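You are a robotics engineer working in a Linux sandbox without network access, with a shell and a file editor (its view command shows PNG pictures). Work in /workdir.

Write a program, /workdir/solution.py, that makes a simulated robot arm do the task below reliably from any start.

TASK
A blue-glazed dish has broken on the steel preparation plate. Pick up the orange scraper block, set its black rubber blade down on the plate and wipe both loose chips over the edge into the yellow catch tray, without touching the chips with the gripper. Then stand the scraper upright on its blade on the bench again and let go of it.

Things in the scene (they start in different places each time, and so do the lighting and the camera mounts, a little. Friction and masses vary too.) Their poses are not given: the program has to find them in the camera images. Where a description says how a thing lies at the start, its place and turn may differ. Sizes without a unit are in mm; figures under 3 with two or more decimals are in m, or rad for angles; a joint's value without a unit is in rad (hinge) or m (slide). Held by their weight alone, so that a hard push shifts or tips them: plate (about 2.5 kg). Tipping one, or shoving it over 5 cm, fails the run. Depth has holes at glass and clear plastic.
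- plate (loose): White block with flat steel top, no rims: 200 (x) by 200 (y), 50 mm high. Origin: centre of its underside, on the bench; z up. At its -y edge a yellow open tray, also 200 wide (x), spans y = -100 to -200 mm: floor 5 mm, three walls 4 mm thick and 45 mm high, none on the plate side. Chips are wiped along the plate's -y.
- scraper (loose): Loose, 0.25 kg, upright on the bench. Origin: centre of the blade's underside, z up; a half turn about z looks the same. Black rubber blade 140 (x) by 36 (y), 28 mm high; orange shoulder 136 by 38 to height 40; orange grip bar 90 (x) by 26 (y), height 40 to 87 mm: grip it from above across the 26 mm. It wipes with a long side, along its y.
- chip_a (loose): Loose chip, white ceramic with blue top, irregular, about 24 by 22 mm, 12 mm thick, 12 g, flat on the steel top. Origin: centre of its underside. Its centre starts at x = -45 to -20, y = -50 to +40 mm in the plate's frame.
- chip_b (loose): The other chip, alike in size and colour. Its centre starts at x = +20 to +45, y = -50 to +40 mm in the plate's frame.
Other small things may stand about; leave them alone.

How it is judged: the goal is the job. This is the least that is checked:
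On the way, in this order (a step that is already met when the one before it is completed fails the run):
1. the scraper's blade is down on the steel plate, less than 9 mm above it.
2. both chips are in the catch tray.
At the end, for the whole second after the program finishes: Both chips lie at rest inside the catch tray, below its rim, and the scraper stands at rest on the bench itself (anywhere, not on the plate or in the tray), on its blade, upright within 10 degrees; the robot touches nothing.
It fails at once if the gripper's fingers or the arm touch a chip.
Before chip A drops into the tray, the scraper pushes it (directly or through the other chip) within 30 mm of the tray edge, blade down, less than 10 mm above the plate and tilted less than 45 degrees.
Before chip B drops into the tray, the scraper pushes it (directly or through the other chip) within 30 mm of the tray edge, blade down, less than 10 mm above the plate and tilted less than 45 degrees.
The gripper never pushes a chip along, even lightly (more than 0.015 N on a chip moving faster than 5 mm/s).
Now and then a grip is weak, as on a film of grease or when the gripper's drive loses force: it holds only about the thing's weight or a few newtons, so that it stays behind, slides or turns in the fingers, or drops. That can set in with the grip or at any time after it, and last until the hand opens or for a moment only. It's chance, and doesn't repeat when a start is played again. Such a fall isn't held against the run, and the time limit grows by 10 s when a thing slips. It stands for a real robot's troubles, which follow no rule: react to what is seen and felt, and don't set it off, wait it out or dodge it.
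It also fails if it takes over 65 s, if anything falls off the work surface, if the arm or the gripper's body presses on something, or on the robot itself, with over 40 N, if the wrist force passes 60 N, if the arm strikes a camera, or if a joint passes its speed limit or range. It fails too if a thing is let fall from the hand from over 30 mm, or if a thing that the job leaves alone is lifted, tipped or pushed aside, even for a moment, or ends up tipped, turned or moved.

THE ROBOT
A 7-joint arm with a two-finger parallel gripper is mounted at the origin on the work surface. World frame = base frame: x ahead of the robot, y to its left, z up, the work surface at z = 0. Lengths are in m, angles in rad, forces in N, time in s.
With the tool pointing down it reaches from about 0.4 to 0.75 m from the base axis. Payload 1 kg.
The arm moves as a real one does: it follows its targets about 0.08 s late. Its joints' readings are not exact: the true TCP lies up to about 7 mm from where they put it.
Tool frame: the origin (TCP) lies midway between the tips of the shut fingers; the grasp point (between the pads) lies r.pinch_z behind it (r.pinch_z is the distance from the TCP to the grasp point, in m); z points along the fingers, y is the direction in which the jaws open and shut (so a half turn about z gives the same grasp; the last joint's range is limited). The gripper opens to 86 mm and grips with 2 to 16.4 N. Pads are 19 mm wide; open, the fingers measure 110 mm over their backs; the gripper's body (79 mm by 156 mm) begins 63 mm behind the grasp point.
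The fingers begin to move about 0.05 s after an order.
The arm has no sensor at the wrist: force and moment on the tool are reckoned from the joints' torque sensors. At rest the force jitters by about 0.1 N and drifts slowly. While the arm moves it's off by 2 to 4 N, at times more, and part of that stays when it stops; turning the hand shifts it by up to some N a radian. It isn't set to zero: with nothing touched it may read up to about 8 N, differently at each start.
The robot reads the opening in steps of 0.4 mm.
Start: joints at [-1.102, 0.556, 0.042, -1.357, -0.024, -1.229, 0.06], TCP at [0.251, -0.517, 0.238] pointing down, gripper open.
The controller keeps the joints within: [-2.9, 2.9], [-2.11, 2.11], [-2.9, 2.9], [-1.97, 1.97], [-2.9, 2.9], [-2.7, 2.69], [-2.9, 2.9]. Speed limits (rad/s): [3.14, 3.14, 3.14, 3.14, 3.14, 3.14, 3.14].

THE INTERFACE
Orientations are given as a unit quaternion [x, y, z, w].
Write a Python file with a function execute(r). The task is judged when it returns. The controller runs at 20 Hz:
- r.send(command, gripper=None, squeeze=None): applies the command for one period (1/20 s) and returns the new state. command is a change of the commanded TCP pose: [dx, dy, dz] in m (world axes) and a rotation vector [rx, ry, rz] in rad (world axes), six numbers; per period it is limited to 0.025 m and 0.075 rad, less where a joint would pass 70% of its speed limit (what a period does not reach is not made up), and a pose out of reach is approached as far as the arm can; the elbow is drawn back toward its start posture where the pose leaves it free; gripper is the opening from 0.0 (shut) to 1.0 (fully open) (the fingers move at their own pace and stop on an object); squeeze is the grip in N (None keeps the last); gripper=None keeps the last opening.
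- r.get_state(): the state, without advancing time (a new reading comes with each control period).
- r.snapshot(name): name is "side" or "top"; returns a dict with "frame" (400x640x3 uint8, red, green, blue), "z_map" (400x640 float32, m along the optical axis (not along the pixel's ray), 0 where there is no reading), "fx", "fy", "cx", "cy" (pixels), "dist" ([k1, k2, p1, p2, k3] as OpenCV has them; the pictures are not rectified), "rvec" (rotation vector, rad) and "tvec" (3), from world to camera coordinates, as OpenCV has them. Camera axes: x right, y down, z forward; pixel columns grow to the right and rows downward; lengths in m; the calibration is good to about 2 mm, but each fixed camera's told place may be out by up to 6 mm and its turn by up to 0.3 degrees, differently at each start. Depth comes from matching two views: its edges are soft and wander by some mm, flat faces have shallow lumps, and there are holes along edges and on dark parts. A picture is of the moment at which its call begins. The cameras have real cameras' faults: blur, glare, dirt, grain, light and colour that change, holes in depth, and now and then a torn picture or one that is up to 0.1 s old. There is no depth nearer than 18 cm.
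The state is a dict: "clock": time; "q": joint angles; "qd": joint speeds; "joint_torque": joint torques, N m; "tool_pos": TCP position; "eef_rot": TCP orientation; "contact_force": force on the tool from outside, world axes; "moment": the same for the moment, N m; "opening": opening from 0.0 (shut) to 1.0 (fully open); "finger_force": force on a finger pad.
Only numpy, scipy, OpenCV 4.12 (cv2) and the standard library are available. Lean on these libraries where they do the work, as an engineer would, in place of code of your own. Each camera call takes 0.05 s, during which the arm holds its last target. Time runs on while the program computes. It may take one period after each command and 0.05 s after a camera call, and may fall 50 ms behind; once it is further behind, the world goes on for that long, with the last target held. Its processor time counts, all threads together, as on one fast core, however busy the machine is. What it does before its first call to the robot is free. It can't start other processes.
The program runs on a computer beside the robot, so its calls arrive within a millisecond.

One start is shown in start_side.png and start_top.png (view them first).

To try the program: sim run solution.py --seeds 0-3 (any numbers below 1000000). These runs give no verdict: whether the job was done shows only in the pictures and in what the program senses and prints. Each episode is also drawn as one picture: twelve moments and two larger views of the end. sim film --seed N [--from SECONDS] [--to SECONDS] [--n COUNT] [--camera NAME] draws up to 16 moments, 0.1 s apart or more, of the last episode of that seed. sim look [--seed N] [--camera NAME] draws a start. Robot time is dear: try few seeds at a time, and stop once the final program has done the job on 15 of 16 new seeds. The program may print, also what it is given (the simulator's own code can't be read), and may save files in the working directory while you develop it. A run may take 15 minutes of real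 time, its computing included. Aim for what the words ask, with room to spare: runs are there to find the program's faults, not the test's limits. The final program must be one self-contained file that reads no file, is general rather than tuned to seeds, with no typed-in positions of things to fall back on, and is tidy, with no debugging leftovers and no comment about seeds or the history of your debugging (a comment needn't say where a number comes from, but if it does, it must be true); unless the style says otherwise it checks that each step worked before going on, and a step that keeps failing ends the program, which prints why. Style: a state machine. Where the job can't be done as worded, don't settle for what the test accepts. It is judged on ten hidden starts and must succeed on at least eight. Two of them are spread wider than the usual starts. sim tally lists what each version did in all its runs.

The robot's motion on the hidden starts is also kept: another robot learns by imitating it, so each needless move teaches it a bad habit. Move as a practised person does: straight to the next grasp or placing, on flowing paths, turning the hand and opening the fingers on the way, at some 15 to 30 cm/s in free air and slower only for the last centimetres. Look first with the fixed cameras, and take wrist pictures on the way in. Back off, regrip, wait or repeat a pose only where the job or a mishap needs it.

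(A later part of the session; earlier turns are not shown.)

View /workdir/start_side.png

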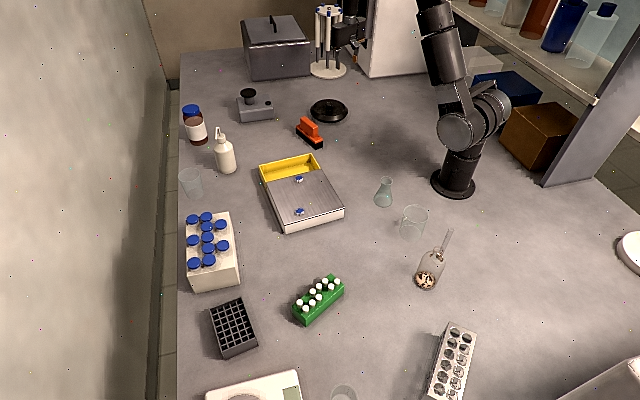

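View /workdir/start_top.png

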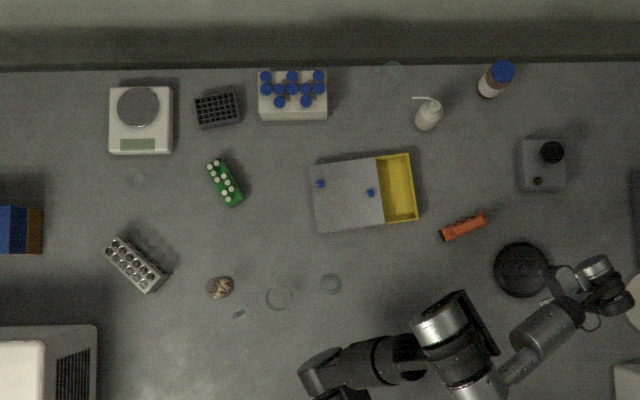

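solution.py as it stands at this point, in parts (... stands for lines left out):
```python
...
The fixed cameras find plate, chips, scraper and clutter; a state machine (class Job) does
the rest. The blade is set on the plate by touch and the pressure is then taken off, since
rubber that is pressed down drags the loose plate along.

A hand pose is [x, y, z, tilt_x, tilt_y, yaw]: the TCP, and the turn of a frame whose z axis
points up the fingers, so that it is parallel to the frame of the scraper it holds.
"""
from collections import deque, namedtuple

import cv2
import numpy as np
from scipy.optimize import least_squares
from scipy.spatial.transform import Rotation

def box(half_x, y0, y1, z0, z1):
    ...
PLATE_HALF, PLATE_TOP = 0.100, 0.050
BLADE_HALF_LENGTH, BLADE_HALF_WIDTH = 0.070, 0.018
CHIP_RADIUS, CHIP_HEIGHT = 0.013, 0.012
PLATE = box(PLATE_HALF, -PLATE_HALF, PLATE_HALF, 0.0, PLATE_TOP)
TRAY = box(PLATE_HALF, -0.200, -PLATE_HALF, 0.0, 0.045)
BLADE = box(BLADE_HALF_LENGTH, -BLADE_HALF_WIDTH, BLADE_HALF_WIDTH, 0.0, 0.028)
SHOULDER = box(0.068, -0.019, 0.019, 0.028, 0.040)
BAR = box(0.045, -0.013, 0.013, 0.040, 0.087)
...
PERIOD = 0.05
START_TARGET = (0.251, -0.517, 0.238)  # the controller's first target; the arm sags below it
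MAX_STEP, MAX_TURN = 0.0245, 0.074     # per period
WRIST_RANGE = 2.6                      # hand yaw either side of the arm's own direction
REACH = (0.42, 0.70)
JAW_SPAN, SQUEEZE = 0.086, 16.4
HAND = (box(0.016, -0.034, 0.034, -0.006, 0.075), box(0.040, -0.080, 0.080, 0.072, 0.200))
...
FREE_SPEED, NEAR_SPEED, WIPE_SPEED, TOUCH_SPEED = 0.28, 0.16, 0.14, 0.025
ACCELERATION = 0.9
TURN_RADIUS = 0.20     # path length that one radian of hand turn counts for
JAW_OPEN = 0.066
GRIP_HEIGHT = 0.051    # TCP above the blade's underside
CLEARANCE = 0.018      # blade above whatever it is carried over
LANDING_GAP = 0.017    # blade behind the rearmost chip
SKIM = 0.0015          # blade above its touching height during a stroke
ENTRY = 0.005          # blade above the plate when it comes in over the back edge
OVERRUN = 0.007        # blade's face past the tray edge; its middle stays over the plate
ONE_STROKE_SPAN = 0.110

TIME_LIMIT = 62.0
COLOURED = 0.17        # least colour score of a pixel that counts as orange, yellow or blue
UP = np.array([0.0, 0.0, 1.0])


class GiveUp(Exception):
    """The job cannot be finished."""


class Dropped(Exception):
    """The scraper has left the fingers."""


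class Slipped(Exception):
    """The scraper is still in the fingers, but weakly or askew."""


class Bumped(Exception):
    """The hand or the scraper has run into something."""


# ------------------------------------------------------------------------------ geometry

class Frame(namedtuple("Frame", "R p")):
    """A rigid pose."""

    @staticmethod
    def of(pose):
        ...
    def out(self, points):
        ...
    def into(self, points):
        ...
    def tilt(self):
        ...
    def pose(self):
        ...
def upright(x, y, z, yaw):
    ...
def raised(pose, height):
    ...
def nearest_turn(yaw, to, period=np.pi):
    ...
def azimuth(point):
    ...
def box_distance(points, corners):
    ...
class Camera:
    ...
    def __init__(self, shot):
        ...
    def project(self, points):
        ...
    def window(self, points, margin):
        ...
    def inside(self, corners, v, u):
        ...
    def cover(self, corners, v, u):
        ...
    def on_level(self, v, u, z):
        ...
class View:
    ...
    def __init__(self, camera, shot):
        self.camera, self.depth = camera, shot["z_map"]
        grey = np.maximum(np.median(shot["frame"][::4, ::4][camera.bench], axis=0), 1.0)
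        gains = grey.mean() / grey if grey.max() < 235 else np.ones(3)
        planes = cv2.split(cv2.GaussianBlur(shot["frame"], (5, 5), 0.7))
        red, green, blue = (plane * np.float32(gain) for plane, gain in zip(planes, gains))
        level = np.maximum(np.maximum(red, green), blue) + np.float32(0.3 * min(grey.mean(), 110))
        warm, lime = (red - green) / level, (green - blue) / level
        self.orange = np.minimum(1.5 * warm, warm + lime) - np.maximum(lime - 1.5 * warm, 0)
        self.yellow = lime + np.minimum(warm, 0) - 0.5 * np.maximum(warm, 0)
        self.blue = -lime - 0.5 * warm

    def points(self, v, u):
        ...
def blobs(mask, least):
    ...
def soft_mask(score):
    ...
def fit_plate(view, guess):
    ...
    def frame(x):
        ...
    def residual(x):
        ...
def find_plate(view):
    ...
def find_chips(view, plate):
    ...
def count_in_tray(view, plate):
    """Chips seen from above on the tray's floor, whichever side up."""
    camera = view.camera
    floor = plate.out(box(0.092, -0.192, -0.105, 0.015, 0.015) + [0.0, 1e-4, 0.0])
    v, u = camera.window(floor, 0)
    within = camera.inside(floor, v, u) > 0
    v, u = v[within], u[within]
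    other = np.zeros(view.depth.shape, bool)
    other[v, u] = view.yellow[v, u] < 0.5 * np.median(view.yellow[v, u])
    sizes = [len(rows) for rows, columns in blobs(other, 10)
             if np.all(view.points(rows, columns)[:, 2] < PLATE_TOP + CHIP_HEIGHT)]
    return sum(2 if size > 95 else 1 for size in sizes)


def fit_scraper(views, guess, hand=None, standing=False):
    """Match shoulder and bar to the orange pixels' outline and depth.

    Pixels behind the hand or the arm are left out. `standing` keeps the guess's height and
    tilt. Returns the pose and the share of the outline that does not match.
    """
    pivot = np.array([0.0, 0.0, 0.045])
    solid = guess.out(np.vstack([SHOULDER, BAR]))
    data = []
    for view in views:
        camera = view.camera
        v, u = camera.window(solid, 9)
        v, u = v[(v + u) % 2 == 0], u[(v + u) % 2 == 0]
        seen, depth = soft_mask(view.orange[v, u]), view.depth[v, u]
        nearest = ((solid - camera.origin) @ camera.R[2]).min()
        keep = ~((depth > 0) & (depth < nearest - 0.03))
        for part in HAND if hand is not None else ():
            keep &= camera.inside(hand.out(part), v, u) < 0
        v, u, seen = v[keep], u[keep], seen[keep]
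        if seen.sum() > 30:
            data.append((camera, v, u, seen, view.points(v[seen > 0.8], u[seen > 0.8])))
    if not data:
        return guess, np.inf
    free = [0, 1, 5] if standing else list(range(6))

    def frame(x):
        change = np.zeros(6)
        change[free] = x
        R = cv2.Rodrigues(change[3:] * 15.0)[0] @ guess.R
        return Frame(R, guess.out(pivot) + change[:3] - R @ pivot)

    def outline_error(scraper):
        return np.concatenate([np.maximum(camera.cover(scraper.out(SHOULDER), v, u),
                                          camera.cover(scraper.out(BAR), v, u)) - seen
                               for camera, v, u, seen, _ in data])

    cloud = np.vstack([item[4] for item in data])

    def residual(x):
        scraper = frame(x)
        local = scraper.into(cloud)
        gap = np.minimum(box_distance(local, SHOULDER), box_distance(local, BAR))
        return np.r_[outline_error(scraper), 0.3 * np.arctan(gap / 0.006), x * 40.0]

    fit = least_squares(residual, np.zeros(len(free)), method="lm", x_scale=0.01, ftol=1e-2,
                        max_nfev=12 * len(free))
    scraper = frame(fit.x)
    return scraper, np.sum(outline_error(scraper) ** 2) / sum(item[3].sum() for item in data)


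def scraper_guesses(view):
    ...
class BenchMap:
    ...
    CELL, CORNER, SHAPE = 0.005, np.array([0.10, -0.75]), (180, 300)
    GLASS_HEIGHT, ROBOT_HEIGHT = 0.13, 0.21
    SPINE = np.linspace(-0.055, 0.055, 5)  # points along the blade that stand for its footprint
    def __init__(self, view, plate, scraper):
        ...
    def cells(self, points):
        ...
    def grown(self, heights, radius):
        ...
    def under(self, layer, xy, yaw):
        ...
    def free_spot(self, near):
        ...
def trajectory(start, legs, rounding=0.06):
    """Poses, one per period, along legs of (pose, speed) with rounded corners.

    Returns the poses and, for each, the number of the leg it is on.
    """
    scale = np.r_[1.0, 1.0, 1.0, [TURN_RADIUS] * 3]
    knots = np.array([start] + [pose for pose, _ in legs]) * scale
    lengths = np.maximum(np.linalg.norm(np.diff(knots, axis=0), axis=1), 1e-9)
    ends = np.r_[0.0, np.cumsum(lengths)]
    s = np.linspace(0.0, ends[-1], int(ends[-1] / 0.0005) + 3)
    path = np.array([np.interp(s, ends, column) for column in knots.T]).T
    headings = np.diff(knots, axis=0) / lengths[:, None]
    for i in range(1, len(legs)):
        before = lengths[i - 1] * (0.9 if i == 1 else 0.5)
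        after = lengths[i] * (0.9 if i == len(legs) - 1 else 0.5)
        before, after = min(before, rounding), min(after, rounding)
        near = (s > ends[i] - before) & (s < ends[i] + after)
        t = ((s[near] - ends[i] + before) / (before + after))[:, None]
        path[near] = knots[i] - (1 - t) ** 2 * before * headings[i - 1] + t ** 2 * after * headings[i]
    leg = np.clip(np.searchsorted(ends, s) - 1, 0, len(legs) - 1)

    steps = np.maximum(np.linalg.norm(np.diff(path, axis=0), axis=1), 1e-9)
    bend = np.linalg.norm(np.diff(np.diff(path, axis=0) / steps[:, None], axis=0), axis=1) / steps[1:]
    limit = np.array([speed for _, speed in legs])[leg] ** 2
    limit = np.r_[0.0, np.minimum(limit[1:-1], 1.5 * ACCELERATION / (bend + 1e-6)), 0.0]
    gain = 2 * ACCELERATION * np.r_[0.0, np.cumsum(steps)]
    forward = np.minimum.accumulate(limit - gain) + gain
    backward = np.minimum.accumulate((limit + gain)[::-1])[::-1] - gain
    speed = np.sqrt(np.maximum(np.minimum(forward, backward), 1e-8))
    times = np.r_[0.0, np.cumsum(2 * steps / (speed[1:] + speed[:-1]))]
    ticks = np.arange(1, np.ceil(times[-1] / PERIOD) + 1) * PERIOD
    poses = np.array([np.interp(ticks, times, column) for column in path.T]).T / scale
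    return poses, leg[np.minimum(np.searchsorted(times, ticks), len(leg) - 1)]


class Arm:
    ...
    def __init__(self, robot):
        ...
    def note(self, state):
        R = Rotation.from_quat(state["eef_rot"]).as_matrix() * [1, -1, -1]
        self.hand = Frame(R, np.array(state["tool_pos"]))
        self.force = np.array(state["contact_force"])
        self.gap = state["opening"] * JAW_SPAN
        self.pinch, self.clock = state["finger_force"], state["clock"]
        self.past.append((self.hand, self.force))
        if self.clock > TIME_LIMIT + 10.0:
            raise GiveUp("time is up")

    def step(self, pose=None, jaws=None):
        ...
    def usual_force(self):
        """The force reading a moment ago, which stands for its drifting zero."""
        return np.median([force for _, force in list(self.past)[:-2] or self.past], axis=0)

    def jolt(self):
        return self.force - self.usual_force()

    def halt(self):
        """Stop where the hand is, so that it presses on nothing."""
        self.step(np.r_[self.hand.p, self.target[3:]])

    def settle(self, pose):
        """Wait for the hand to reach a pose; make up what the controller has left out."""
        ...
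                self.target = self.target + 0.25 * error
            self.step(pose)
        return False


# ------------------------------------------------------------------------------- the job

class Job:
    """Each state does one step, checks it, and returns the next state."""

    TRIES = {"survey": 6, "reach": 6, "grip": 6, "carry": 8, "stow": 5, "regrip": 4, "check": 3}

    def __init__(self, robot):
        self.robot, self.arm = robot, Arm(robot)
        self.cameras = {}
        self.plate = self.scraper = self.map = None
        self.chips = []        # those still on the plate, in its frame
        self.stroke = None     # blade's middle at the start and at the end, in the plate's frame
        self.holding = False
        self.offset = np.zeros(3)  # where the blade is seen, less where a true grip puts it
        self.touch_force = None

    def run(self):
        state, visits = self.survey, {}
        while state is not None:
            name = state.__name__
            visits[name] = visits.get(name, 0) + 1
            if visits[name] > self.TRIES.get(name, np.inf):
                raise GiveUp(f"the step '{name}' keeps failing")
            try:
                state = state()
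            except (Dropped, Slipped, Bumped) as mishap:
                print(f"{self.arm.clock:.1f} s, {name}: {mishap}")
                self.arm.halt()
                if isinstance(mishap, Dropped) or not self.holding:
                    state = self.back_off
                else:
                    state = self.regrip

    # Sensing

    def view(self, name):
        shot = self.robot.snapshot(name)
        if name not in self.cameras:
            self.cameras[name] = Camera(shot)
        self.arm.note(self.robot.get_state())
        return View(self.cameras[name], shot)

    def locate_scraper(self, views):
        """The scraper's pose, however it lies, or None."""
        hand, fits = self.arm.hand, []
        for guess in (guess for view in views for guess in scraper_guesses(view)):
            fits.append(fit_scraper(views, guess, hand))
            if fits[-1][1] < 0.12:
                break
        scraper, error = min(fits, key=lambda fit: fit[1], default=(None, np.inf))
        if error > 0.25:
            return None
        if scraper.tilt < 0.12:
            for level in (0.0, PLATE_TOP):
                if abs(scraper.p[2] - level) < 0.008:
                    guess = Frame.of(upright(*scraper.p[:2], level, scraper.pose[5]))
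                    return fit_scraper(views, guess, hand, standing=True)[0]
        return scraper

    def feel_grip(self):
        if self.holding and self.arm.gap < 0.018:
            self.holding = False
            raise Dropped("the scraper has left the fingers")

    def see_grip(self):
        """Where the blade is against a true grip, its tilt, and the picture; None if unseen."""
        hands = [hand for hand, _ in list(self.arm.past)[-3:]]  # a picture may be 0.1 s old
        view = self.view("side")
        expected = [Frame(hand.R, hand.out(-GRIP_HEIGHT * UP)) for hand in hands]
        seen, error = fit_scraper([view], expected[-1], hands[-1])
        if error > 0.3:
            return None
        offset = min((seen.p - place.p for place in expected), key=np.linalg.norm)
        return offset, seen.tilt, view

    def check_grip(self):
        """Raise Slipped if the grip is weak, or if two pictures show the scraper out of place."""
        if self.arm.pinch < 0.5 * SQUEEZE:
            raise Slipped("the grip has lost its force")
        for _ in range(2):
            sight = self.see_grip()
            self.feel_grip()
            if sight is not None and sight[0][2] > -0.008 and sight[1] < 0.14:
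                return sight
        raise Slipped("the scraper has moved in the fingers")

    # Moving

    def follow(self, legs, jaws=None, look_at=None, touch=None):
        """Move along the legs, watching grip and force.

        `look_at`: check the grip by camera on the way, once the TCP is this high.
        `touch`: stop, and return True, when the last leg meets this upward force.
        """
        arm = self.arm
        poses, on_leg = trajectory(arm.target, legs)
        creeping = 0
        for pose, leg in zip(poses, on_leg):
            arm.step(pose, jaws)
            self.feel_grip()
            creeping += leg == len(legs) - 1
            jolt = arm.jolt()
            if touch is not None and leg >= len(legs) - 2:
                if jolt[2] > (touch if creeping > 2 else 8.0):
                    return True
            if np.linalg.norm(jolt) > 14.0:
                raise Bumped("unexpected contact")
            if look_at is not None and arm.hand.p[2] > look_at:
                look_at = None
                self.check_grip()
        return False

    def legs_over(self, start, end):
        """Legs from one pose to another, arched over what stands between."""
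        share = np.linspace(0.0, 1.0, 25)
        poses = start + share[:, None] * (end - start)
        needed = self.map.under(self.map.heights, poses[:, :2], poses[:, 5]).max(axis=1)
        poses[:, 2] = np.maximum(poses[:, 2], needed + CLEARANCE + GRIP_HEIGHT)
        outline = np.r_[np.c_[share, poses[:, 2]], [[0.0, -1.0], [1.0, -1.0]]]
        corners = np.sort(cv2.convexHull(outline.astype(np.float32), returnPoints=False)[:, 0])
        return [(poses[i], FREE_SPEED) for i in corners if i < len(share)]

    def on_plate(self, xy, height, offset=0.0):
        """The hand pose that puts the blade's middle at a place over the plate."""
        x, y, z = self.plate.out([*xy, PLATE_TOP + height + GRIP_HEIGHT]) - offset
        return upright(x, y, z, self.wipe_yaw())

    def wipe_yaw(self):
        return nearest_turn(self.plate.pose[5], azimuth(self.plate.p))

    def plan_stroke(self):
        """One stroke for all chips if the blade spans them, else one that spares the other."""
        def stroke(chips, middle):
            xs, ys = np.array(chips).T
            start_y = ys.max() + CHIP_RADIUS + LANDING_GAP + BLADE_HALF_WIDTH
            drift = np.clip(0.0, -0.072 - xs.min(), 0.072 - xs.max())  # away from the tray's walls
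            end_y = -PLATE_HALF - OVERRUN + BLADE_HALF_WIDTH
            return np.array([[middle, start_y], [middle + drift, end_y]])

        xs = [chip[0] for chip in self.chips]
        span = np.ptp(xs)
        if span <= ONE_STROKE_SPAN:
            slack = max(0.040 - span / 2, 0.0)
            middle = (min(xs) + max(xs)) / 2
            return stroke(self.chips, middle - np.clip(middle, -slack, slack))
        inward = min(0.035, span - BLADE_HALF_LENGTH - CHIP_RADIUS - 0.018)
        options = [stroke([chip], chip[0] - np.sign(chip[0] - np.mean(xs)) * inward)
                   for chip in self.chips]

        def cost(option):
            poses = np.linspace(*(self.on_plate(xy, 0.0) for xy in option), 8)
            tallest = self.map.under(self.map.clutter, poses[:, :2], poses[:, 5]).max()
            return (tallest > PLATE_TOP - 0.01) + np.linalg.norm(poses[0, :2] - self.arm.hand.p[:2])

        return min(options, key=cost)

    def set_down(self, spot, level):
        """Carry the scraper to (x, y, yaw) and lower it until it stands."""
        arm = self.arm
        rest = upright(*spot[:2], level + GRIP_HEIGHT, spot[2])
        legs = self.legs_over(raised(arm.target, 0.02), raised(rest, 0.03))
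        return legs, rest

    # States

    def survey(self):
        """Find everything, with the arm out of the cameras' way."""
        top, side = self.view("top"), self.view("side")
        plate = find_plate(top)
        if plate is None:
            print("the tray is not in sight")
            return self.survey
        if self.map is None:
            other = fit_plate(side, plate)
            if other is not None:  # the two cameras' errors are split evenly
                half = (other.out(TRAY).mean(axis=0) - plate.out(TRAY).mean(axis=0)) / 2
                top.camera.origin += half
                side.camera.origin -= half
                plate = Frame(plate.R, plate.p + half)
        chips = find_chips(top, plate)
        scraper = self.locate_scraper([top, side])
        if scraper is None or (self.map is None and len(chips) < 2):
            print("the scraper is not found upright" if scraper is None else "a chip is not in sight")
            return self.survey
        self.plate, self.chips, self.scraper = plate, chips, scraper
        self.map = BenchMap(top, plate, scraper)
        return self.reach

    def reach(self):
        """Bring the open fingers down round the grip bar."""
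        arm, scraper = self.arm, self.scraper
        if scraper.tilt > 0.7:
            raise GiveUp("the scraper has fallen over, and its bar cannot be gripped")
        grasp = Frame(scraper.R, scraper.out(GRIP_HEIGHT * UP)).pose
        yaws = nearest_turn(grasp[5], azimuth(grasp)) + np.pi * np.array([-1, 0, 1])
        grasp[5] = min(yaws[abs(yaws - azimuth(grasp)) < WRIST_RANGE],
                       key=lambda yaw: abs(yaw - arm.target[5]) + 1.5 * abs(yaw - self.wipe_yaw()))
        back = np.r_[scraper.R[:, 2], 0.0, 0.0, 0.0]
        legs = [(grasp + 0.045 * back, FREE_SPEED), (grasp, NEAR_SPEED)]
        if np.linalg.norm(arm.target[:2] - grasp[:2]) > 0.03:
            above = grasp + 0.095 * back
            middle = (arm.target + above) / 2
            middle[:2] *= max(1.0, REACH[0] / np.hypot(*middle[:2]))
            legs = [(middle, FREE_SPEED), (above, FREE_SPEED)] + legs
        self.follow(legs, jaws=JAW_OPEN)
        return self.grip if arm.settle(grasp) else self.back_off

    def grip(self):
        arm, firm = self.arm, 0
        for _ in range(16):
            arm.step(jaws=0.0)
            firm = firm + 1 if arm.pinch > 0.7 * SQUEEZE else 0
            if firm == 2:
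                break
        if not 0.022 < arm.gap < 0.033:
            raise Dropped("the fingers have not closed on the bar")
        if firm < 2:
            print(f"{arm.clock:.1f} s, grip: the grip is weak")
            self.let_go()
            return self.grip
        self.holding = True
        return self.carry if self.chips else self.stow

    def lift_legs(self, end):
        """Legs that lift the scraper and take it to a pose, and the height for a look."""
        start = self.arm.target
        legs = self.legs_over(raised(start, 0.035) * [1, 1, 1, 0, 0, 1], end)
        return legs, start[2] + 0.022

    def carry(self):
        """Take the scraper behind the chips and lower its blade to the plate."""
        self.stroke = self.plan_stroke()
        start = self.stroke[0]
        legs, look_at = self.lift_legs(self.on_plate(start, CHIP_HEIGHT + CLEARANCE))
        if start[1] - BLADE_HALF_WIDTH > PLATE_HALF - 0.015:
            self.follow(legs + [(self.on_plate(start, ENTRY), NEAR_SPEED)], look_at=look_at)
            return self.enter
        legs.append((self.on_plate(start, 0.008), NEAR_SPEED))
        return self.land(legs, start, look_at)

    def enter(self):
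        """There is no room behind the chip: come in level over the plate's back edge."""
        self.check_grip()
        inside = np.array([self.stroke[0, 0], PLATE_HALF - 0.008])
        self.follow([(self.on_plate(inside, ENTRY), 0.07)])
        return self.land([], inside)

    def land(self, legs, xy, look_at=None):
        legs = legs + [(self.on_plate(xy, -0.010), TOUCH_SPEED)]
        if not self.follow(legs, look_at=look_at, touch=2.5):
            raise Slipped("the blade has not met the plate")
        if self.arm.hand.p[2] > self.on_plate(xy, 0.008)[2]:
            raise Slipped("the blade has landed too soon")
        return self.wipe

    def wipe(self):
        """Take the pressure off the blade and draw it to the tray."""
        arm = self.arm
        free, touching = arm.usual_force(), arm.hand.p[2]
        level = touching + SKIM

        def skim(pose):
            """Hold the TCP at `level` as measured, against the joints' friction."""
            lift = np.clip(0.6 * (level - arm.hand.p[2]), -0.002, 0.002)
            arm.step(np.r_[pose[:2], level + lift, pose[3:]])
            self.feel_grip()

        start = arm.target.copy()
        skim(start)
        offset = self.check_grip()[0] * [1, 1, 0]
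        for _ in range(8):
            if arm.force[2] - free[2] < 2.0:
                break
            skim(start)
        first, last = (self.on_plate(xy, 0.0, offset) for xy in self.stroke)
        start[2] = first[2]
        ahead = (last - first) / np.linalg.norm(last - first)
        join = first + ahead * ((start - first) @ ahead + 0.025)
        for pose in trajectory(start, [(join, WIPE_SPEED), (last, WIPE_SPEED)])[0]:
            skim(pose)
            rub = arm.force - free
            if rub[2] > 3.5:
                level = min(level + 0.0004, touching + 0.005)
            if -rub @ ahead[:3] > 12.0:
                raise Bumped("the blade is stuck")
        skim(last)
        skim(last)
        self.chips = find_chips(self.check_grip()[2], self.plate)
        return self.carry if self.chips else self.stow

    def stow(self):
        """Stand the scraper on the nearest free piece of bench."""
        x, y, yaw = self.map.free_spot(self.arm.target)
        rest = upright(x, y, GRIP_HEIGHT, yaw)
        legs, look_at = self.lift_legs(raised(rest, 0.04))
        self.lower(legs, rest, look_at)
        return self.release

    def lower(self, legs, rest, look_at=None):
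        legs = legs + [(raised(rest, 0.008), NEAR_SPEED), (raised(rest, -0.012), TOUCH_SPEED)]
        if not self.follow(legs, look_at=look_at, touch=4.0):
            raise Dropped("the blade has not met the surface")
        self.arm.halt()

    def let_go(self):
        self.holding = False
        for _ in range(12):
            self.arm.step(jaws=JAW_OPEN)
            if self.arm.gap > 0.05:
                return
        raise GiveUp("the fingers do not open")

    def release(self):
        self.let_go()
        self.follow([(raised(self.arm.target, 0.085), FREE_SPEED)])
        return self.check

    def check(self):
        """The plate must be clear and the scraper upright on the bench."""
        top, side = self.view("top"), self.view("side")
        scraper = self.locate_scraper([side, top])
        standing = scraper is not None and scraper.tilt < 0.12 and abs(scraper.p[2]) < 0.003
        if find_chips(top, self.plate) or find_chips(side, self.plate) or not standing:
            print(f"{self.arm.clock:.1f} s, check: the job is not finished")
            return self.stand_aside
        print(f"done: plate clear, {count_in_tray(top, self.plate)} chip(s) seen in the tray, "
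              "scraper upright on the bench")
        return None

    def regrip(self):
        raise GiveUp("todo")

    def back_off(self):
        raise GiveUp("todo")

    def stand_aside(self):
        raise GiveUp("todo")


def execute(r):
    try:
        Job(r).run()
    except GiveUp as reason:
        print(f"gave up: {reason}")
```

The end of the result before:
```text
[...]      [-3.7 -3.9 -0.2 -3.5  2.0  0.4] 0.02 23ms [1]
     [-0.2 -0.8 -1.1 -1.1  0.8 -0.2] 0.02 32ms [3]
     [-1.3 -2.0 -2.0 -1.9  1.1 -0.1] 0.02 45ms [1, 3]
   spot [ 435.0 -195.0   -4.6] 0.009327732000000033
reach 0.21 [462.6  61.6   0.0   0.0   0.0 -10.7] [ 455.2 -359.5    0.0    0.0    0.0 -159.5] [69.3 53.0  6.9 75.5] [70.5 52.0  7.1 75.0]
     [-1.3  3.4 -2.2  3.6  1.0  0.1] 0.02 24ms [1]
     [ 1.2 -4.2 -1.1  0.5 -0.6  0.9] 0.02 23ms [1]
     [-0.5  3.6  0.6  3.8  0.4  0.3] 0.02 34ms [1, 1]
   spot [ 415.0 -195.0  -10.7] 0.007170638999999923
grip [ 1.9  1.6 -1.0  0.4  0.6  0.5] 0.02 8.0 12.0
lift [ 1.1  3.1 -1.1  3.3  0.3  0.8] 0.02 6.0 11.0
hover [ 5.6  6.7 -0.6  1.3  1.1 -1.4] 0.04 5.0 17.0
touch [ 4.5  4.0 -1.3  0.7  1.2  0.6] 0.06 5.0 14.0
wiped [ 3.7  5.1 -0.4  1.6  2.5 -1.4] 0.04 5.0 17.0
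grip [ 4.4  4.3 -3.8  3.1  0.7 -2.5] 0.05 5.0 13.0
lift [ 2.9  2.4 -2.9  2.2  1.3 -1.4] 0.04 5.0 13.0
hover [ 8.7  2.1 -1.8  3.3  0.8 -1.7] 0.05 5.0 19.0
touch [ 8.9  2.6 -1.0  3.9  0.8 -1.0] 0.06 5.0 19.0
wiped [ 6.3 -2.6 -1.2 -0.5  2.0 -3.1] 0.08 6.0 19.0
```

```bash
cd /workdir; cat > t3.py <<'E'
from solution import *
import pickle,glob
fs=sorted(glob.glob('data/g*.pkl'));rows=[]
for i in (4,5,0,6):
    d=pickle.load(open(fs[i],'rb'));s=d['side'][0];v=View(Camera(s),s)
    t=View(Camera(d['top'][0]),d['top'][0]);row=[]
    for p in (list(scraper_guesses(t))[0].out([0,0,.05]),find_plate(t).out([0,-.13,.05])):
        c=tuple(map(float,v.camera.project(p[None])[0].round()))
        im=cv2.getRectSubPix(s['frame'],(81,61),c)
        if i==4:print(im[14:44:3,40].tolist())
        row+=[im[...,::-1],cv2.cvtColor((soft_mask(cv2.getRectSubPix(v.orange,(81,61),c))*255).astype('u1'),8)]
    rows.append(np.hstack(row))
cv2.imwrite('o1.png',cv2.resize(np.vstack(rows),None,fx=4,fy=4,interpolation=0))
E
python3 t3.py
```

View /workdir/o1.png

```text
[[255, 241, 243], [255, 231, 230], [255, 200, 121], [255, 214, 121], [255, 194, 109], [203, 76, 32], [201, 83, 43], [180, 59, 14], [255, 119, 56], [23, 0, 0]]
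[[211, 194, 191], [208, 190, 184], [255, 255, 92], [255, 255, 82], [255, 225, 59], [255, 255, 103], [255, 255, 121], [255, 255, 136], [255, 255, 255], [255, 254, 255]]
```

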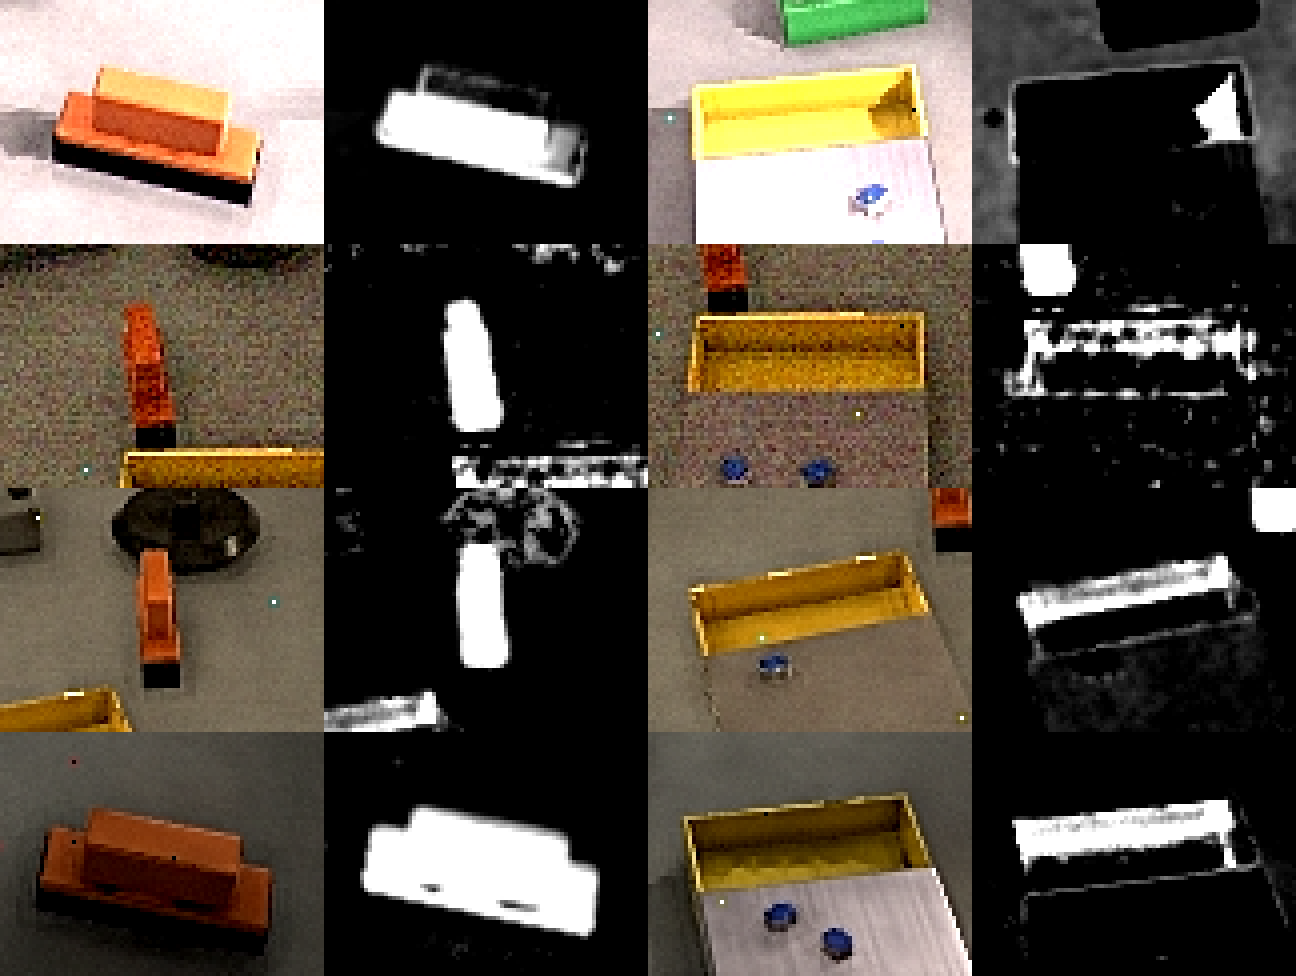

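```bash
cd /workdir; cat > ed.py <<'E'
s=open('solution.py').read()
def rep(a,b):
    global s
    assert s.count(a)==1,(s.count(a),a); s=s.replace(a,b)
rep('''        self.orange = np.minimum(1.5 * warm, warm + lime) - np.maximum(lime - 1.5 * warm, 0)
''','''        chroma = warm + lime
        hue = warm / np.maximum(chroma, 0.01)  # 0 for yellow, 1 for red
        self.orange = chroma * np.clip((hue - 0.35) / 0.2, 0, 1)
        self.amber = (chroma > COLOURED) & (abs(hue - 0.37) < 0.15)  # glaring scraper or shaded tray
''')
rep("def fit_scraper(views, guess, hand=None, standing=False):","def fit_scraper(views, guess, hand, free=ANY_POSE):")
rep('''    Pixels behind the hand or the arm are left out. `standing` keeps the guess's height and
    tilt. Returns the pose and the share of the outline that does not match.
''','''    Pixels behind the hand or the arm are left out. Returns the pose and the share of the
    outline that does not match.
''')
rep('''        keep = ~((depth > 0) & (depth < nearest - 0.03))
        for part in HAND if hand is not None else ():
''','''        keep = ~((depth > 0) & (depth < nearest - 0.03)) & ~view.amber[v, u]
        for part in HAND:
''')
rep("    free = [0, 1, 5] if standing else list(range(6))\n","")
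rep('''        R = cv2.Rodrigues(change[3:] * 15.0)[0] @ guess.R
        return Frame(R, guess.out(pivot) + change[:3] - R @ pivot)''','''        R = guess.R @ cv2.Rodrigues(change[3:] * 15.0)[0]
        return Frame(R, guess.out(pivot + change[:3]) - R @ pivot)''')
rep('''TIME_LIMIT = 62.0
''','''# Perception.
''')
rep('''UP = np.array([0.0, 0.0, 1.0])
''','''# What a fit may change: shifts along (0 to 2) and turns about (3 to 5) the scraper's axes.
ANY_POSE, STANDING, IN_FINGERS = [0, 1, 2, 3, 4, 5], [0, 1, 5], [0, 1, 2, 4]

UP = np.array([0.0, 0.0, 1.0])
''')
rep('''        if self.clock > TIME_LIMIT + 10.0:
            raise GiveUp("time is up")
''','')
rep('box(0.092, -0.192, -0.105, 0.015, 0.015) + [0.0, 1e-4, 0.0]','box(0.092, -0.192, -0.105, 0.015, 0.015)')
s=s[:s.index('class Job:')]+'''class Job:
    """Each state does one step, checks it, and returns the next state."""

    TRIES = {"survey": 8, "reach": 7, "grip": 8, "carry": 7, "regrip": 4, "check": 3}

    def __init__(self, robot):
        self.robot, self.arm = robot, Arm(robot)
        self.cameras = {}
        self.plate = self.scraper = self.map = None
        self.chips = []     # those still on the plate, in its frame
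        self.stroke = None  # the blade's middle at its start and end, in the plate's frame
        self.holding = self.wiping = False
        self.perch = None   # the latest hand pose at which the held scraper could stand
        self.grip_height = GRIP_HEIGHT  # as the joints read it

    def run(self):
        state, visits = self.survey, Counter()
        while state is not None:
            name = state.__name__
            visits[name] += 1
            if visits[name] > self.TRIES.get(name, np.inf):
                raise GiveUp(f"the step '{name}' keeps failing")
            try:
                state = state()
            except Mishap as mishap:
                self.report(f"{name}: {mishap}")
                self.arm.halt()
                state = self.regrip if self.holding else self.back_off

    def report(self, text):
        print(f"{self.arm.clock:5.1f} s  {text}")

    # Sensing

    def view(self, name):
        shot = self.robot.snapshot(name)
        if name not in self.cameras:
            self.cameras[name] = Camera(shot)
        self.arm.note(self.robot.get_state())
        return View(self.cameras[name], shot)

    def locate_scraper(self, views):
        """The pose of the scraper if it is more or less blade down, else None."""
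        hand, fits = self.arm.hand, []
        for guess in (guess for view in views for guess in scraper_guesses(view)):
            fits.append(fit_scraper(views, guess, hand))
            if fits[-1][1] < 0.10:
                break
        scraper, error = min(fits, key=lambda fit: fit[1], default=(None, np.inf))
        if error > 0.25 or scraper.tilt > 0.7:
            return None
        for level in (0.0, PLATE_TOP):
            if abs(scraper.p[2] - level) < 0.010 and scraper.tilt < 0.25:
                guess = Frame.of(upright(*scraper.p[:2], level, scraper.pose[5]))
                standing, standing_error = fit_scraper(views, guess, hand, STANDING)
                if standing_error < error + 0.04:
                    return standing
        return scraper

    def feel_grip(self, firm=False):
        """Raise a Mishap if the fingers are empty or, with `firm`, if they are not tight."""
        if self.holding and self.arm.gap < 0.018:
            self.holding = False
            raise Mishap("the scraper has left the fingers")
        if firm and (self.arm.pinch < 0.5 * SQUEEZE or self.arm.gap > 0.033):
            raise Mishap("the grip has gone weak")

    def see_grip(self):
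        """Check by camera that the scraper has not slid or turned; a bad picture is retaken.

        Returns where the blade is seen against where the joints put it, and the picture.
        """
        for _ in range(2):
            self.feel_grip(firm=True)
            hand = self.arm.hand
            view = self.view("side")
            expected = Frame(hand.R, hand.out(-self.grip_height * UP))
            seen, error = fit_scraper([view], expected, hand, IN_FINGERS)
            offset = seen.p - expected.p
            if error < 0.3 and offset[2] > -0.009 and seen.tilt < 0.15:
                return offset, view
        raise Mishap("the scraper has moved in the fingers")

    # Moving

    def follow(self, legs, jaws=None, look_at=None, contact=None, limit=14.0):
        """Move along the legs, watching the grip and the force.

        `look_at`: TCP height at which a lift is checked by camera on the way.
        `contact`: TCP height at which the path's end should set the blade down; the move
        then stops, and returns True, as soon as the blade is felt to touch.
        """
        arm = self.arm
        poses = trajectory(arm.target, legs)
        for pose in poses:
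            arm.step(pose, jaws)
            self.feel_grip(firm=look_at is not None)
            jolt, z = arm.jolt(), arm.hand.p[2]
            if contact is not None and np.linalg.norm(pose[:2] - poses[-1, :2]) < 0.004:
                if look_at is None and jolt[2] > (LIGHT_TOUCH if z < contact + 0.002 else FIRM_TOUCH):
                    return True
            if np.linalg.norm(jolt) > limit:
                raise Mishap("unexpected contact")
            if look_at is not None and z > look_at:
                look_at = None
                self.see_grip()
        return False

    def lift_over(self, end):
        """Legs that lift the scraper and arch it over whatever stands on the way to a pose.

        Also returns the height at which to check the lift.
        """
        here = self.arm.target
        clear = raised(here, 0.020)
        start = raised(here, 0.040) * [1, 1, 1, 0, 0, 1]
        share = np.linspace(0.0, 1.0, 25)
        poses = start + share[:, None] * (end - start)
        needed = self.map.under(self.map.heights, poses[:, :2], poses[:, 5]).max(axis=1)
        poses[:, 2] = np.maximum(poses[:, 2], needed + CLEARANCE + self.grip_height)
        outline = np.r_[np.c_[share, poses[:, 2]], [[0.0, -1.0], [1.0, -1.0]]]
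        corners = np.sort(cv2.convexHull(outline.astype(np.float32), returnPoints=False)[:, 0])
        arch = [(poses[i], FREE_SPEED) for i in corners if i < len(share)]
        return [(clear, NEAR_SPEED)] + arch, here[2] + 0.014

    def lower(self, legs, rest, look_at=None, speed=NEAR_SPEED):
        """Follow the legs, then go down to the pose `rest` until the blade touches."""
        down = [(raised(rest, 0.006), speed), (raised(rest, -0.012), TOUCH_SPEED)]
        if not self.follow(legs + down, look_at=look_at, contact=rest[2]):
            raise Mishap("the blade has not met the surface")
        self.perch = rest

    def let_go(self):
        self.arm.halt(jaws=JAW_OPEN)
        self.holding = False
        for _ in range(12):
            if self.arm.gap > 0.05:
                return
            self.arm.step()
        raise GiveUp("the fingers do not open")

    # Planning

    def wipe_yaw(self):
        return nearest_turn(self.plate.pose[5], azimuth(self.plate.p))

    def on_plate(self, xy, height=0.0):
        """The hand pose that holds the blade's middle at a place over the plate."""
        return upright(*self.plate.out([*xy, PLATE_TOP + height + self.grip_height]), self.wipe_yaw())

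    def on_bench(self):
        """The hand pose that stands the scraper on the nearest free piece of bench."""
        x, y, yaw = self.map.free_spot(self.arm.target)
        return upright(x, y, self.grip_height, yaw)

    def plan_stroke(self):
        """One stroke for all chips if the blade spans them, else one that spares the other."""
        def stroke(chips, middle):
            xs, ys = np.array(chips).T
            start_y = ys.max() + CHIP_RADIUS + LANDING_GAP + BLADE_HALF_WIDTH
            drift = np.clip(0.0, -0.072 - xs.min(), 0.072 - xs.max())  # away from the tray's walls
            end_y = -PLATE_HALF - OVERRUN + BLADE_HALF_WIDTH
            return np.array([[middle, start_y], [middle + drift, end_y]])

        def cost(option):
            poses = np.linspace(self.on_plate(option[0]), self.on_plate(option[1]), 8)
            tallest = self.map.under(self.map.clutter, poses[:, :2], poses[:, 5]).max()
            return (tallest > PLATE_TOP - 0.01) + np.linalg.norm(poses[0, :2] - self.arm.hand.p[:2])

        xs = [chip[0] for chip in self.chips]
        span, middle = np.ptp(xs), np.mean(xs)
        if span <= ONE_STROKE_SPAN:
            slack = max(0.040 - span / 2, 0.0)  # spent on keeping the blade over the plate
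            return stroke(self.chips, middle - np.clip(middle, -slack, slack))
        inward = min(0.035, span - BLADE_HALF_LENGTH - CHIP_RADIUS - 0.018)
        return min((stroke([chip], chip[0] - np.sign(chip[0] - middle) * inward)
                    for chip in self.chips), key=cost)

    def after_locating(self):
        on_bench = self.scraper.tilt < 0.01 and abs(self.scraper.p[2]) < 0.001
        return self.check if on_bench and not self.chips else self.reach

    # States

    def survey(self):
        """Find everything, with the arm out of the cameras' way."""
        first = self.map is None
        top, side = self.view("top"), self.view("side")
        plate = find_plate(top)
        if plate is None:
            self.report("survey: the tray is not in sight")
            return self.survey
        other = fit_plate(side, plate) if first else None
        if other is not None:  # split the two cameras' disagreement evenly
            half = (other.out(TRAY).mean(axis=0) - plate.out(TRAY).mean(axis=0)) / 2
            top.camera.origin += half
            side.camera.origin -= half
            plate = Frame(plate.R, plate.p + half)
        chips = max(find_chips(top, plate), find_chips(side, plate), key=len)
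        if first and len(chips) < 2:
            self.report("survey: a chip is not in sight")
            return self.survey
        scraper = self.locate_scraper([top, side]) or self.locate_scraper([top])
        if scraper is None:
            self.report("survey: the scraper is out of sight or has fallen over")
            return self.survey
        self.plate, self.chips, self.scraper = plate, chips, scraper
        self.map = BenchMap(top, plate, scraper)
        return self.after_locating()

    def reach(self):
        """Bring the open fingers down round the grip bar."""
        arm, scraper = self.arm, self.scraper
        grasp = Frame(scraper.R, scraper.out(GRIP_HEIGHT * UP)).pose
        yaws = nearest_turn(grasp[5], azimuth(grasp)) + np.pi * np.array([-1, 0, 1])
        yaws = yaws[abs(yaws - azimuth(grasp)) < WRIST_RANGE]
        grasp[5] = min(yaws, key=lambda yaw: abs(yaw - arm.target[5]))
        back = np.r_[scraper.R[:, 2], 0.0, 0.0, 0.0]
        legs = [(grasp, NEAR_SPEED)]
        if np.linalg.norm(arm.target[:2] - grasp[:2]) > 0.015 or abs(arm.target[5] - grasp[5]) > 0.25:
            grasp[5] = min(yaws, key=lambda yaw: abs(yaw - arm.target[5]) + 1.5 * abs(yaw - self.wipe_yaw()))
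            above = grasp + 0.095 * back
            middle = (arm.target + above) / 2
            middle[:2] *= max(1.0, REACH[0] / np.hypot(*middle[:2]))
            if arm.target[2] < grasp[2] + 0.05:
                middle = np.r_[arm.target[:2], above[2], arm.target[3:]]
            legs = [(pose, FREE_SPEED) for pose in (middle, above, grasp + 0.03 * back)] + legs
        self.follow(legs, jaws=JAW_OPEN)
        if not arm.settle(grasp):
            raise Mishap("the hand has not arrived")
        return self.grip

    def grip(self):
        arm, firm = self.arm, 0
        for _ in range(14):
            arm.step(jaws=0.0)
            firm = firm + 1 if arm.pinch > 0.7 * SQUEEZE else 0
            if firm == 2:
                break
        if not 0.022 < arm.gap < 0.033:
            raise Mishap("the fingers have not closed on the bar")
        if firm < 2:
            self.report("grip: the grip is weak")
            self.let_go()
            return self.grip
        self.holding, self.perch = True, arm.target
        self.grip_height = self.scraper.into(arm.hand.p)[2] if self.scraper.tilt < 0.01 else GRIP_HEIGHT
        if self.wiping:
            return self.resume
        return self.carry if self.chips else self.stow

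    def carry(self):
        """Take the scraper behind the chips and set its blade on the plate."""
        self.stroke = self.plan_stroke()
        start = self.stroke[0]
        legs, look_at = self.lift_over(self.on_plate(start, CHIP_HEIGHT + CLEARANCE))
        if start[1] - BLADE_HALF_WIDTH > PLATE_HALF - 0.015:
            self.follow(legs + [(self.on_plate(start, ENTRY), NEAR_SPEED)], look_at=look_at)
            return self.enter
        self.lower(legs, self.on_plate(start), look_at)
        return self.wipe

    def enter(self):
        """There is no room behind the chip: come in level over the back edge, then set down."""
        self.see_grip()
        inside = [self.stroke[0, 0], PLATE_HALF - 0.008]
        self.follow([(self.on_plate(inside, ENTRY), 0.07)], limit=FIRM_TOUCH)
        self.lower([], self.on_plate(inside), speed=TOUCH_SPEED)
        return self.wipe

    def resume(self):
        """Take up an interrupted stroke where the scraper stands."""
        rest = np.r_[self.arm.target[:2], PLATE_TOP + self.grip_height, 0.0, 0.0, self.arm.target[5]]
        self.follow([(raised(rest, 0.006), NEAR_SPEED)])
        self.lower([], rest, speed=TOUCH_SPEED)
        return self.wipe

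    def wipe(self):
        """Take the pressure off the blade and draw it to the tray."""
        arm = self.arm
        self.wiping = True
        unloaded, touching = arm.usual_force(), arm.hand.p[2]
        level = touching + SKIM

        def skim(pose):
            """Hold the TCP at `level` as it is measured, against the joints' friction."""
            lift = np.clip(0.6 * (level - arm.hand.p[2]), -0.002, 0.002)
            arm.step(np.r_[pose[:2], level + lift, pose[3:]])
            self.perch = np.r_[arm.hand.p[:2], touching, pose[3:]]
            self.feel_grip(firm=True)

        start = arm.target.copy()
        skim(start)
        offset = self.see_grip()[0]
        for _ in range(8):
            if arm.force[2] - unloaded[2] < LIGHT_TOUCH:
                break
            skim(start)
        first, last = (self.on_plate(xy) - np.r_[offset[:2], 0.0, 0.0, 0.0, 0.0] for xy in self.stroke)
        start[2] = first[2]
        ahead = (last - first) / np.linalg.norm(last - first)
        remaining = (last - start) @ ahead
        legs = [(last - (remaining - 0.025) * ahead, WIPE_SPEED)] if remaining > 0.04 else []
        stuck = 0
        for pose in [*trajectory(start, legs + [(last, WIPE_SPEED)]), last]:
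            skim(pose)
            rub = arm.force - unloaded
            if rub[2] > 3.5:
                level = min(level + 0.0004, touching + 0.005)
            stuck = stuck + 1 if -rub @ ahead[:3] > FIRM_TOUCH else 0
            if stuck > 3:
                raise Mishap("the blade is stuck")
        self.chips = find_chips(self.see_grip()[1], self.plate)
        self.wiping = False
        return self.carry if self.chips else self.stow

    def stow(self):
        """Stand the scraper on the bench, let go and draw the fingers clear."""
        rest = self.on_bench()
        legs, look_at = self.lift_over(raised(rest, 0.04))
        self.lower(legs, rest, look_at)
        self.let_go()
        self.follow([(raised(self.arm.target, 0.075), FREE_SPEED)])
        return self.check

    def check(self):
        """The plate must be clear and the scraper upright on the bench."""
        top, side = self.view("top"), self.view("side")
        self.chips = find_chips(top, self.plate) or find_chips(side, self.plate)
        self.scraper = self.locate_scraper([side, top])
        if self.scraper is None or self.after_locating() != self.check:
            self.report("check: a chip is left or the scraper is not standing")
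            return self.stand_aside
        self.report(f"done: plate clear, {count_in_tray(top, self.plate)} of 2 chips seen in the tray, "
                    "scraper upright on the bench")
        return None

    def regrip(self):
        """Stand the scraper at the nearest good place and open the fingers for a fresh grip."""
        here = self.arm.target
        place = self.plate.into(here[:3])
        if np.linalg.norm(here[:2] - self.perch[:2]) < 0.03:
            rest = np.r_[self.perch[:3], 0.0, 0.0, here[5]]
            legs = [(np.r_[rest[:2], here[2], rest[3:]], NEAR_SPEED)]
        elif abs(place[:2]).max() < PLATE_HALF - 0.01 and place[2] < PLATE_TOP + GRIP_HEIGHT + 0.03:
            rest, legs = np.r_[here[:2], PLATE_TOP + self.grip_height, here[3:]], []
        else:
            rest = self.on_bench()
            legs = self.lift_over(raised(rest, 0.06))[0]
        if legs or not self.wiping:
            self.follow(legs + [(raised(rest, -0.008), 0.06)], contact=rest[2])
        self.let_go()
        return self.relocate

    def relocate(self):
        """Look for the scraper below the open hand; if the chips are in doubt, look afresh."""
        self.scraper = self.locate_scraper([self.view("side"), self.view("top")])
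        if self.scraper is None:
            return self.stand_aside
        on_plate = abs(self.plate.into(self.scraper.p)[:2]).max() < PLATE_HALF + BLADE_HALF_WIDTH
        standing = self.scraper.tilt < 0.01 and abs(self.scraper.p[2] - PLATE_TOP) < 0.001
        self.wiping = self.wiping and on_plate and standing
        if on_plate and self.chips and not self.wiping:
            return self.stand_aside
        following = self.after_locating()
        return self.stand_aside if following == self.check else following

    def back_off(self):
        """Open the fingers and draw them clear of whatever is below."""
        self.let_go()
        self.follow([(raised(self.arm.target, 0.03), NEAR_SPEED)], limit=np.inf)
        return self.relocate

    def stand_aside(self):
        """Swing the arm out of the cameras' view of plate and scraper."""
        self.wiping = False
        here = self.arm.target
        angle = min(azimuth(here), azimuth(self.plate.out(TRAY.mean(axis=0)))) - 0.5
        angle = max(angle, azimuth(START_TARGET))
        aside = upright(0.52 * np.cos(angle), 0.52 * np.sin(angle), START_TARGET[2],
                        np.clip(here[5], angle - 2.0, angle + 2.0))
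        self.follow([(np.r_[here[:2], max(here[2], 0.21), here[3:]], FREE_SPEED), (aside, FREE_SPEED)])
        return self.survey


def execute(r):
    try:
        Job(r).run()
    except GiveUp as reason:
        print(f"gave up: {reason}")
'''
a=s.index('class Dropped');b=s.index('# ------------------------------------------------------------------------------ geometry')
s=s[:a]+'''class Mishap(Exception):
    """A step went wrong in a way that a fresh grip or a fresh look may mend."""


'''+s[b:]
rep('import deque, namedtuple','import Counter, deque, namedtuple')
rep('''ONE_STROKE_SPAN = 0.110
''','''ONE_STROKE_SPAN = 0.110
LIGHT_TOUCH, FIRM_TOUCH = 2.5, 6.0  # N
''')
rep('''    """Poses, one per period, along legs of (pose, speed) with rounded corners.

    Returns the poses and, for each, the number of the leg it is on.
    """''','''    """Poses, one per period, along legs of (pose, speed) with rounded corners."""''')
rep('''    poses = np.array([np.interp(ticks, times, column) for column in path.T]).T / scale
    return poses, leg[np.minimum(np.searchsorted(times, ticks), len(leg) - 1)]
''','''    return np.array([np.interp(ticks, times, column) for column in path.T]).T / scale
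''')
rep('''    def halt(self):''','''    def halt(self, jaws=None):''')
rep('''self.step(np.r_[self.hand.p, self.target[3:]])''','''self.step(np.r_[self.hand.p, self.target[3:]], jaws)''')
open('solution.py','w').write(s)
E
python3 ed.py
cat > harness.py <<'E'

# ---- development harness
import pickle,time as _t
_run=execute
def execute(r):
    L=[];S=[];N=[]
    global fit_scraper
    fs=fit_scraper
    def spy(views,guess,hand,free=ANY_POSE):
        o=fs(views,guess,hand,free)
        if free==IN_FINGERS: print('   look %.2f'%r.get_state()['clock'],np.round((o[0].p-guess.p)*1e3,1),'tilt %.1f err %.2f'%(np.degrees(o[0].tilt),o[1]))
        return o
    fit_scraper=spy
    class P:
        pinch_z=r.pinch_z
        def get_state(s): return s.spoof(r.get_state())
        def spoof(s,st): return st
        def snapshot(s,n):
            o=r.snapshot(n);S.append((n,r.get_state(),o));return o
        def send(s,c,gripper=None,squeeze=None):
            import sys
            f=sys._getframe();names=[]
            while f.f_code.co_name!='run': names.append(f.f_code.co_name);f=f.f_back
            gripper,squeeze=INJECT(names[-1],j,gripper,squeeze)
            st=r.send(c,gripper=gripper,squeeze=squeeze);L.append((names[-1],j.arm.target.copy(),st));return SPOOF(st)
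    p=P();p.spoof=lambda st:SPOOF(st)
    j=Job(p); sv=j.survey
    def survey():
        o=sv()
        if j.map is not None: print('   plate',np.round(j.plate.pose[[0,1,5]],3),'scraper',np.round(j.scraper.pose,3),'chips',np.round(np.array(j.chips).ravel()*1e3))
        if not N and j.map is not None: N.append(j.plate)
        return o
    j.survey=survey
    try: j.run()
    except GiveUp as e: print('gave up',e)
    finally:
        tag='%d_%d'%tuple(N[0].p[:2]*1e3) if N else 'x'
        if N:
            pl=fit_plate(j.view('side'),N[0]); p0=fit_plate(View(j.cameras['side'],S[1][2]),N[0])
            if pl and p0: print('   plate moved',np.round((pl.p-p0.p)*1e3,1),tag)
        pickle.dump((L,S),open('data/r%s.pkl'%tag,'wb'))
def INJECT(n,j,g,s): return g,s
def SPOOF(st): return st
E
cat > l2.py <<'E'
import pickle,sys,numpy as np
np.set_printoptions(precision=1,suppress=True,linewidth=170,floatmode='fixed')
L,S=pickle.load(open(sys.argv[1],'rb'));q=None
for i,(t,p,s) in enumerate(L):
    v=0 if q is None else np.linalg.norm(s['tool_pos']-q['tool_pos'])/(s['clock']-q['clock']);q=s
    if len(sys.argv)<3 or t in sys.argv[2:]:print('%-6s%5.2f'%(t,s['clock']),p[:3]*1e3,'%.0f'%np.degrees(p[5]),(s['tool_pos']-p[:3])*1e3,'z%.1f v%.2f'%(s['tool_pos'][2]*1e3,v),s['contact_force'],'%.1f %.1f'%(s['opening']*86,s['finger_force']))
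E
sed -i 's/^TRIES//' solution.py; sed -i 's/\[0\])\[0\]);/XX/' t2.py; cat solution.py harness.py > dev.py; sim run dev.py --seeds 0-2; ls data
```

```text
seed 0: ran (11.48 s, 0.13 s of it while the program computed)
  peaks (forces smoothed over 0.04 s; joint_speed as a share of its limit): {'wrist_N': 7.72, 'joint_speed': 0.24}
  printed:
       plate [ 0.513  0.103 -0.341] scraper [ 0.425 -0.245  0.     0.     0.     2.105] chips [-71.  39.  32. -16.]
       look 2.88 [  2.3   1.7 -12.7] tilt 1.4 err 0.03
       look 2.93 [ 3.6 -0.2 -2.4] tilt 1.1 err 0.03
       look 5.53 [ 3.4 -0.8 -0.7] tilt 0.0 err 0.03
       look 7.33 [ 3.5 -0.4 -1.3] tilt 1.0 err 0.05
       look 7.68 [ 1.2 -0.2 -7.2] tilt 0.2 err 0.02
     10.1 s  done: plate clear, 2 of 2 chips seen in the tray, scraper upright on the bench
       plate moved [-1.3 -0.3  0. ] 512_103
seed 1: ran (13.77 s, 0.12 s of it while the program computed)
  peaks (forces smoothed over 0.04 s; joint_speed as a share of its limit): {'wrist_N': 4.25, 'joint_speed': 0.28}
  printed:
       plate [0.627 0.021 0.318] scraper [ 0.435 -0.336  0.     0.     0.     1.044] chips [ 24.  13. -59.  -0.]
       look 3.52 [  8.5  13.9 -16.1] tilt 4.8 err 0.04
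       look 3.57 [ 10.1  23.  -16.1] tilt 4.2 err 0.04
      3.6 s  carry: the scraper has moved in the fingers
       look 5.72 [ 5.   3.9 -4.7] tilt 4.5 err 0.05
       look 8.22 [ 5.7 -0.1 -0.9] tilt 1.9 err 0.05
       look 9.57 [ 3.2 -2.  -1.7] tilt 1.1 err 0.05
       look 9.92 [ 3.5 -1.9 -2.9] tilt 0.7 err 0.06
     12.4 s  done: plate clear, 2 of 2 chips seen in the tray, scraper upright on the bench
       plate moved [-0.2  0.1  0. ] 627_21
seed 2: ran (10.48 s, 0.13 s of it while the program computed)
  peaks (forces smoothed over 0.04 s; joint_speed as a share of its limit): {'wrist_N': 9.13, 'joint_speed': 0.22}
  printed:
       plate [ 0.524 -0.055 -0.281] scraper [ 0.496 -0.417  0.     0.     0.    -3.118] chips [-29. -56.  36. -63.]
       look 2.98 [ 2.6 -0.4 -6.3] tilt 0.6 err 0.02
       look 5.18 [ 5.  -0.1 -1.6] tilt 0.1 err 0.05
       look 6.33 [ 4.3 -0.5 -2.9] tilt 0.2 err 0.05
       look 6.68 [ 3.9  0.1 -1.9] tilt 0.7 err 0.04
      9.1 s  done: plate clear, 2 of 2 chips seen in the tray, scraper upright on the bench
       plate moved [-0.7 -0.8  0. ] 523_-54
seed 0 drawn, picture: /workdir/pics/film_13_0.png
seed 1 drawn, picture: /workdir/pics/film_13_1.png
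seed 2 drawn, picture: /workdir/pics/film_13_2.png
3 run
g1799223041622903426.pkl
g1799223041985120033.pkl
g1799223042108997186.pkl
g1799223042142240442.pkl
g1799223052302210904.pkl
g1799223053082483160.pkl
g1799223053863931877.pkl
g1799223053933898911.pkl
p523.pkl
p627.pkl
r512_103.pkl
r523_-54.pkl
r627_21.pkl
```

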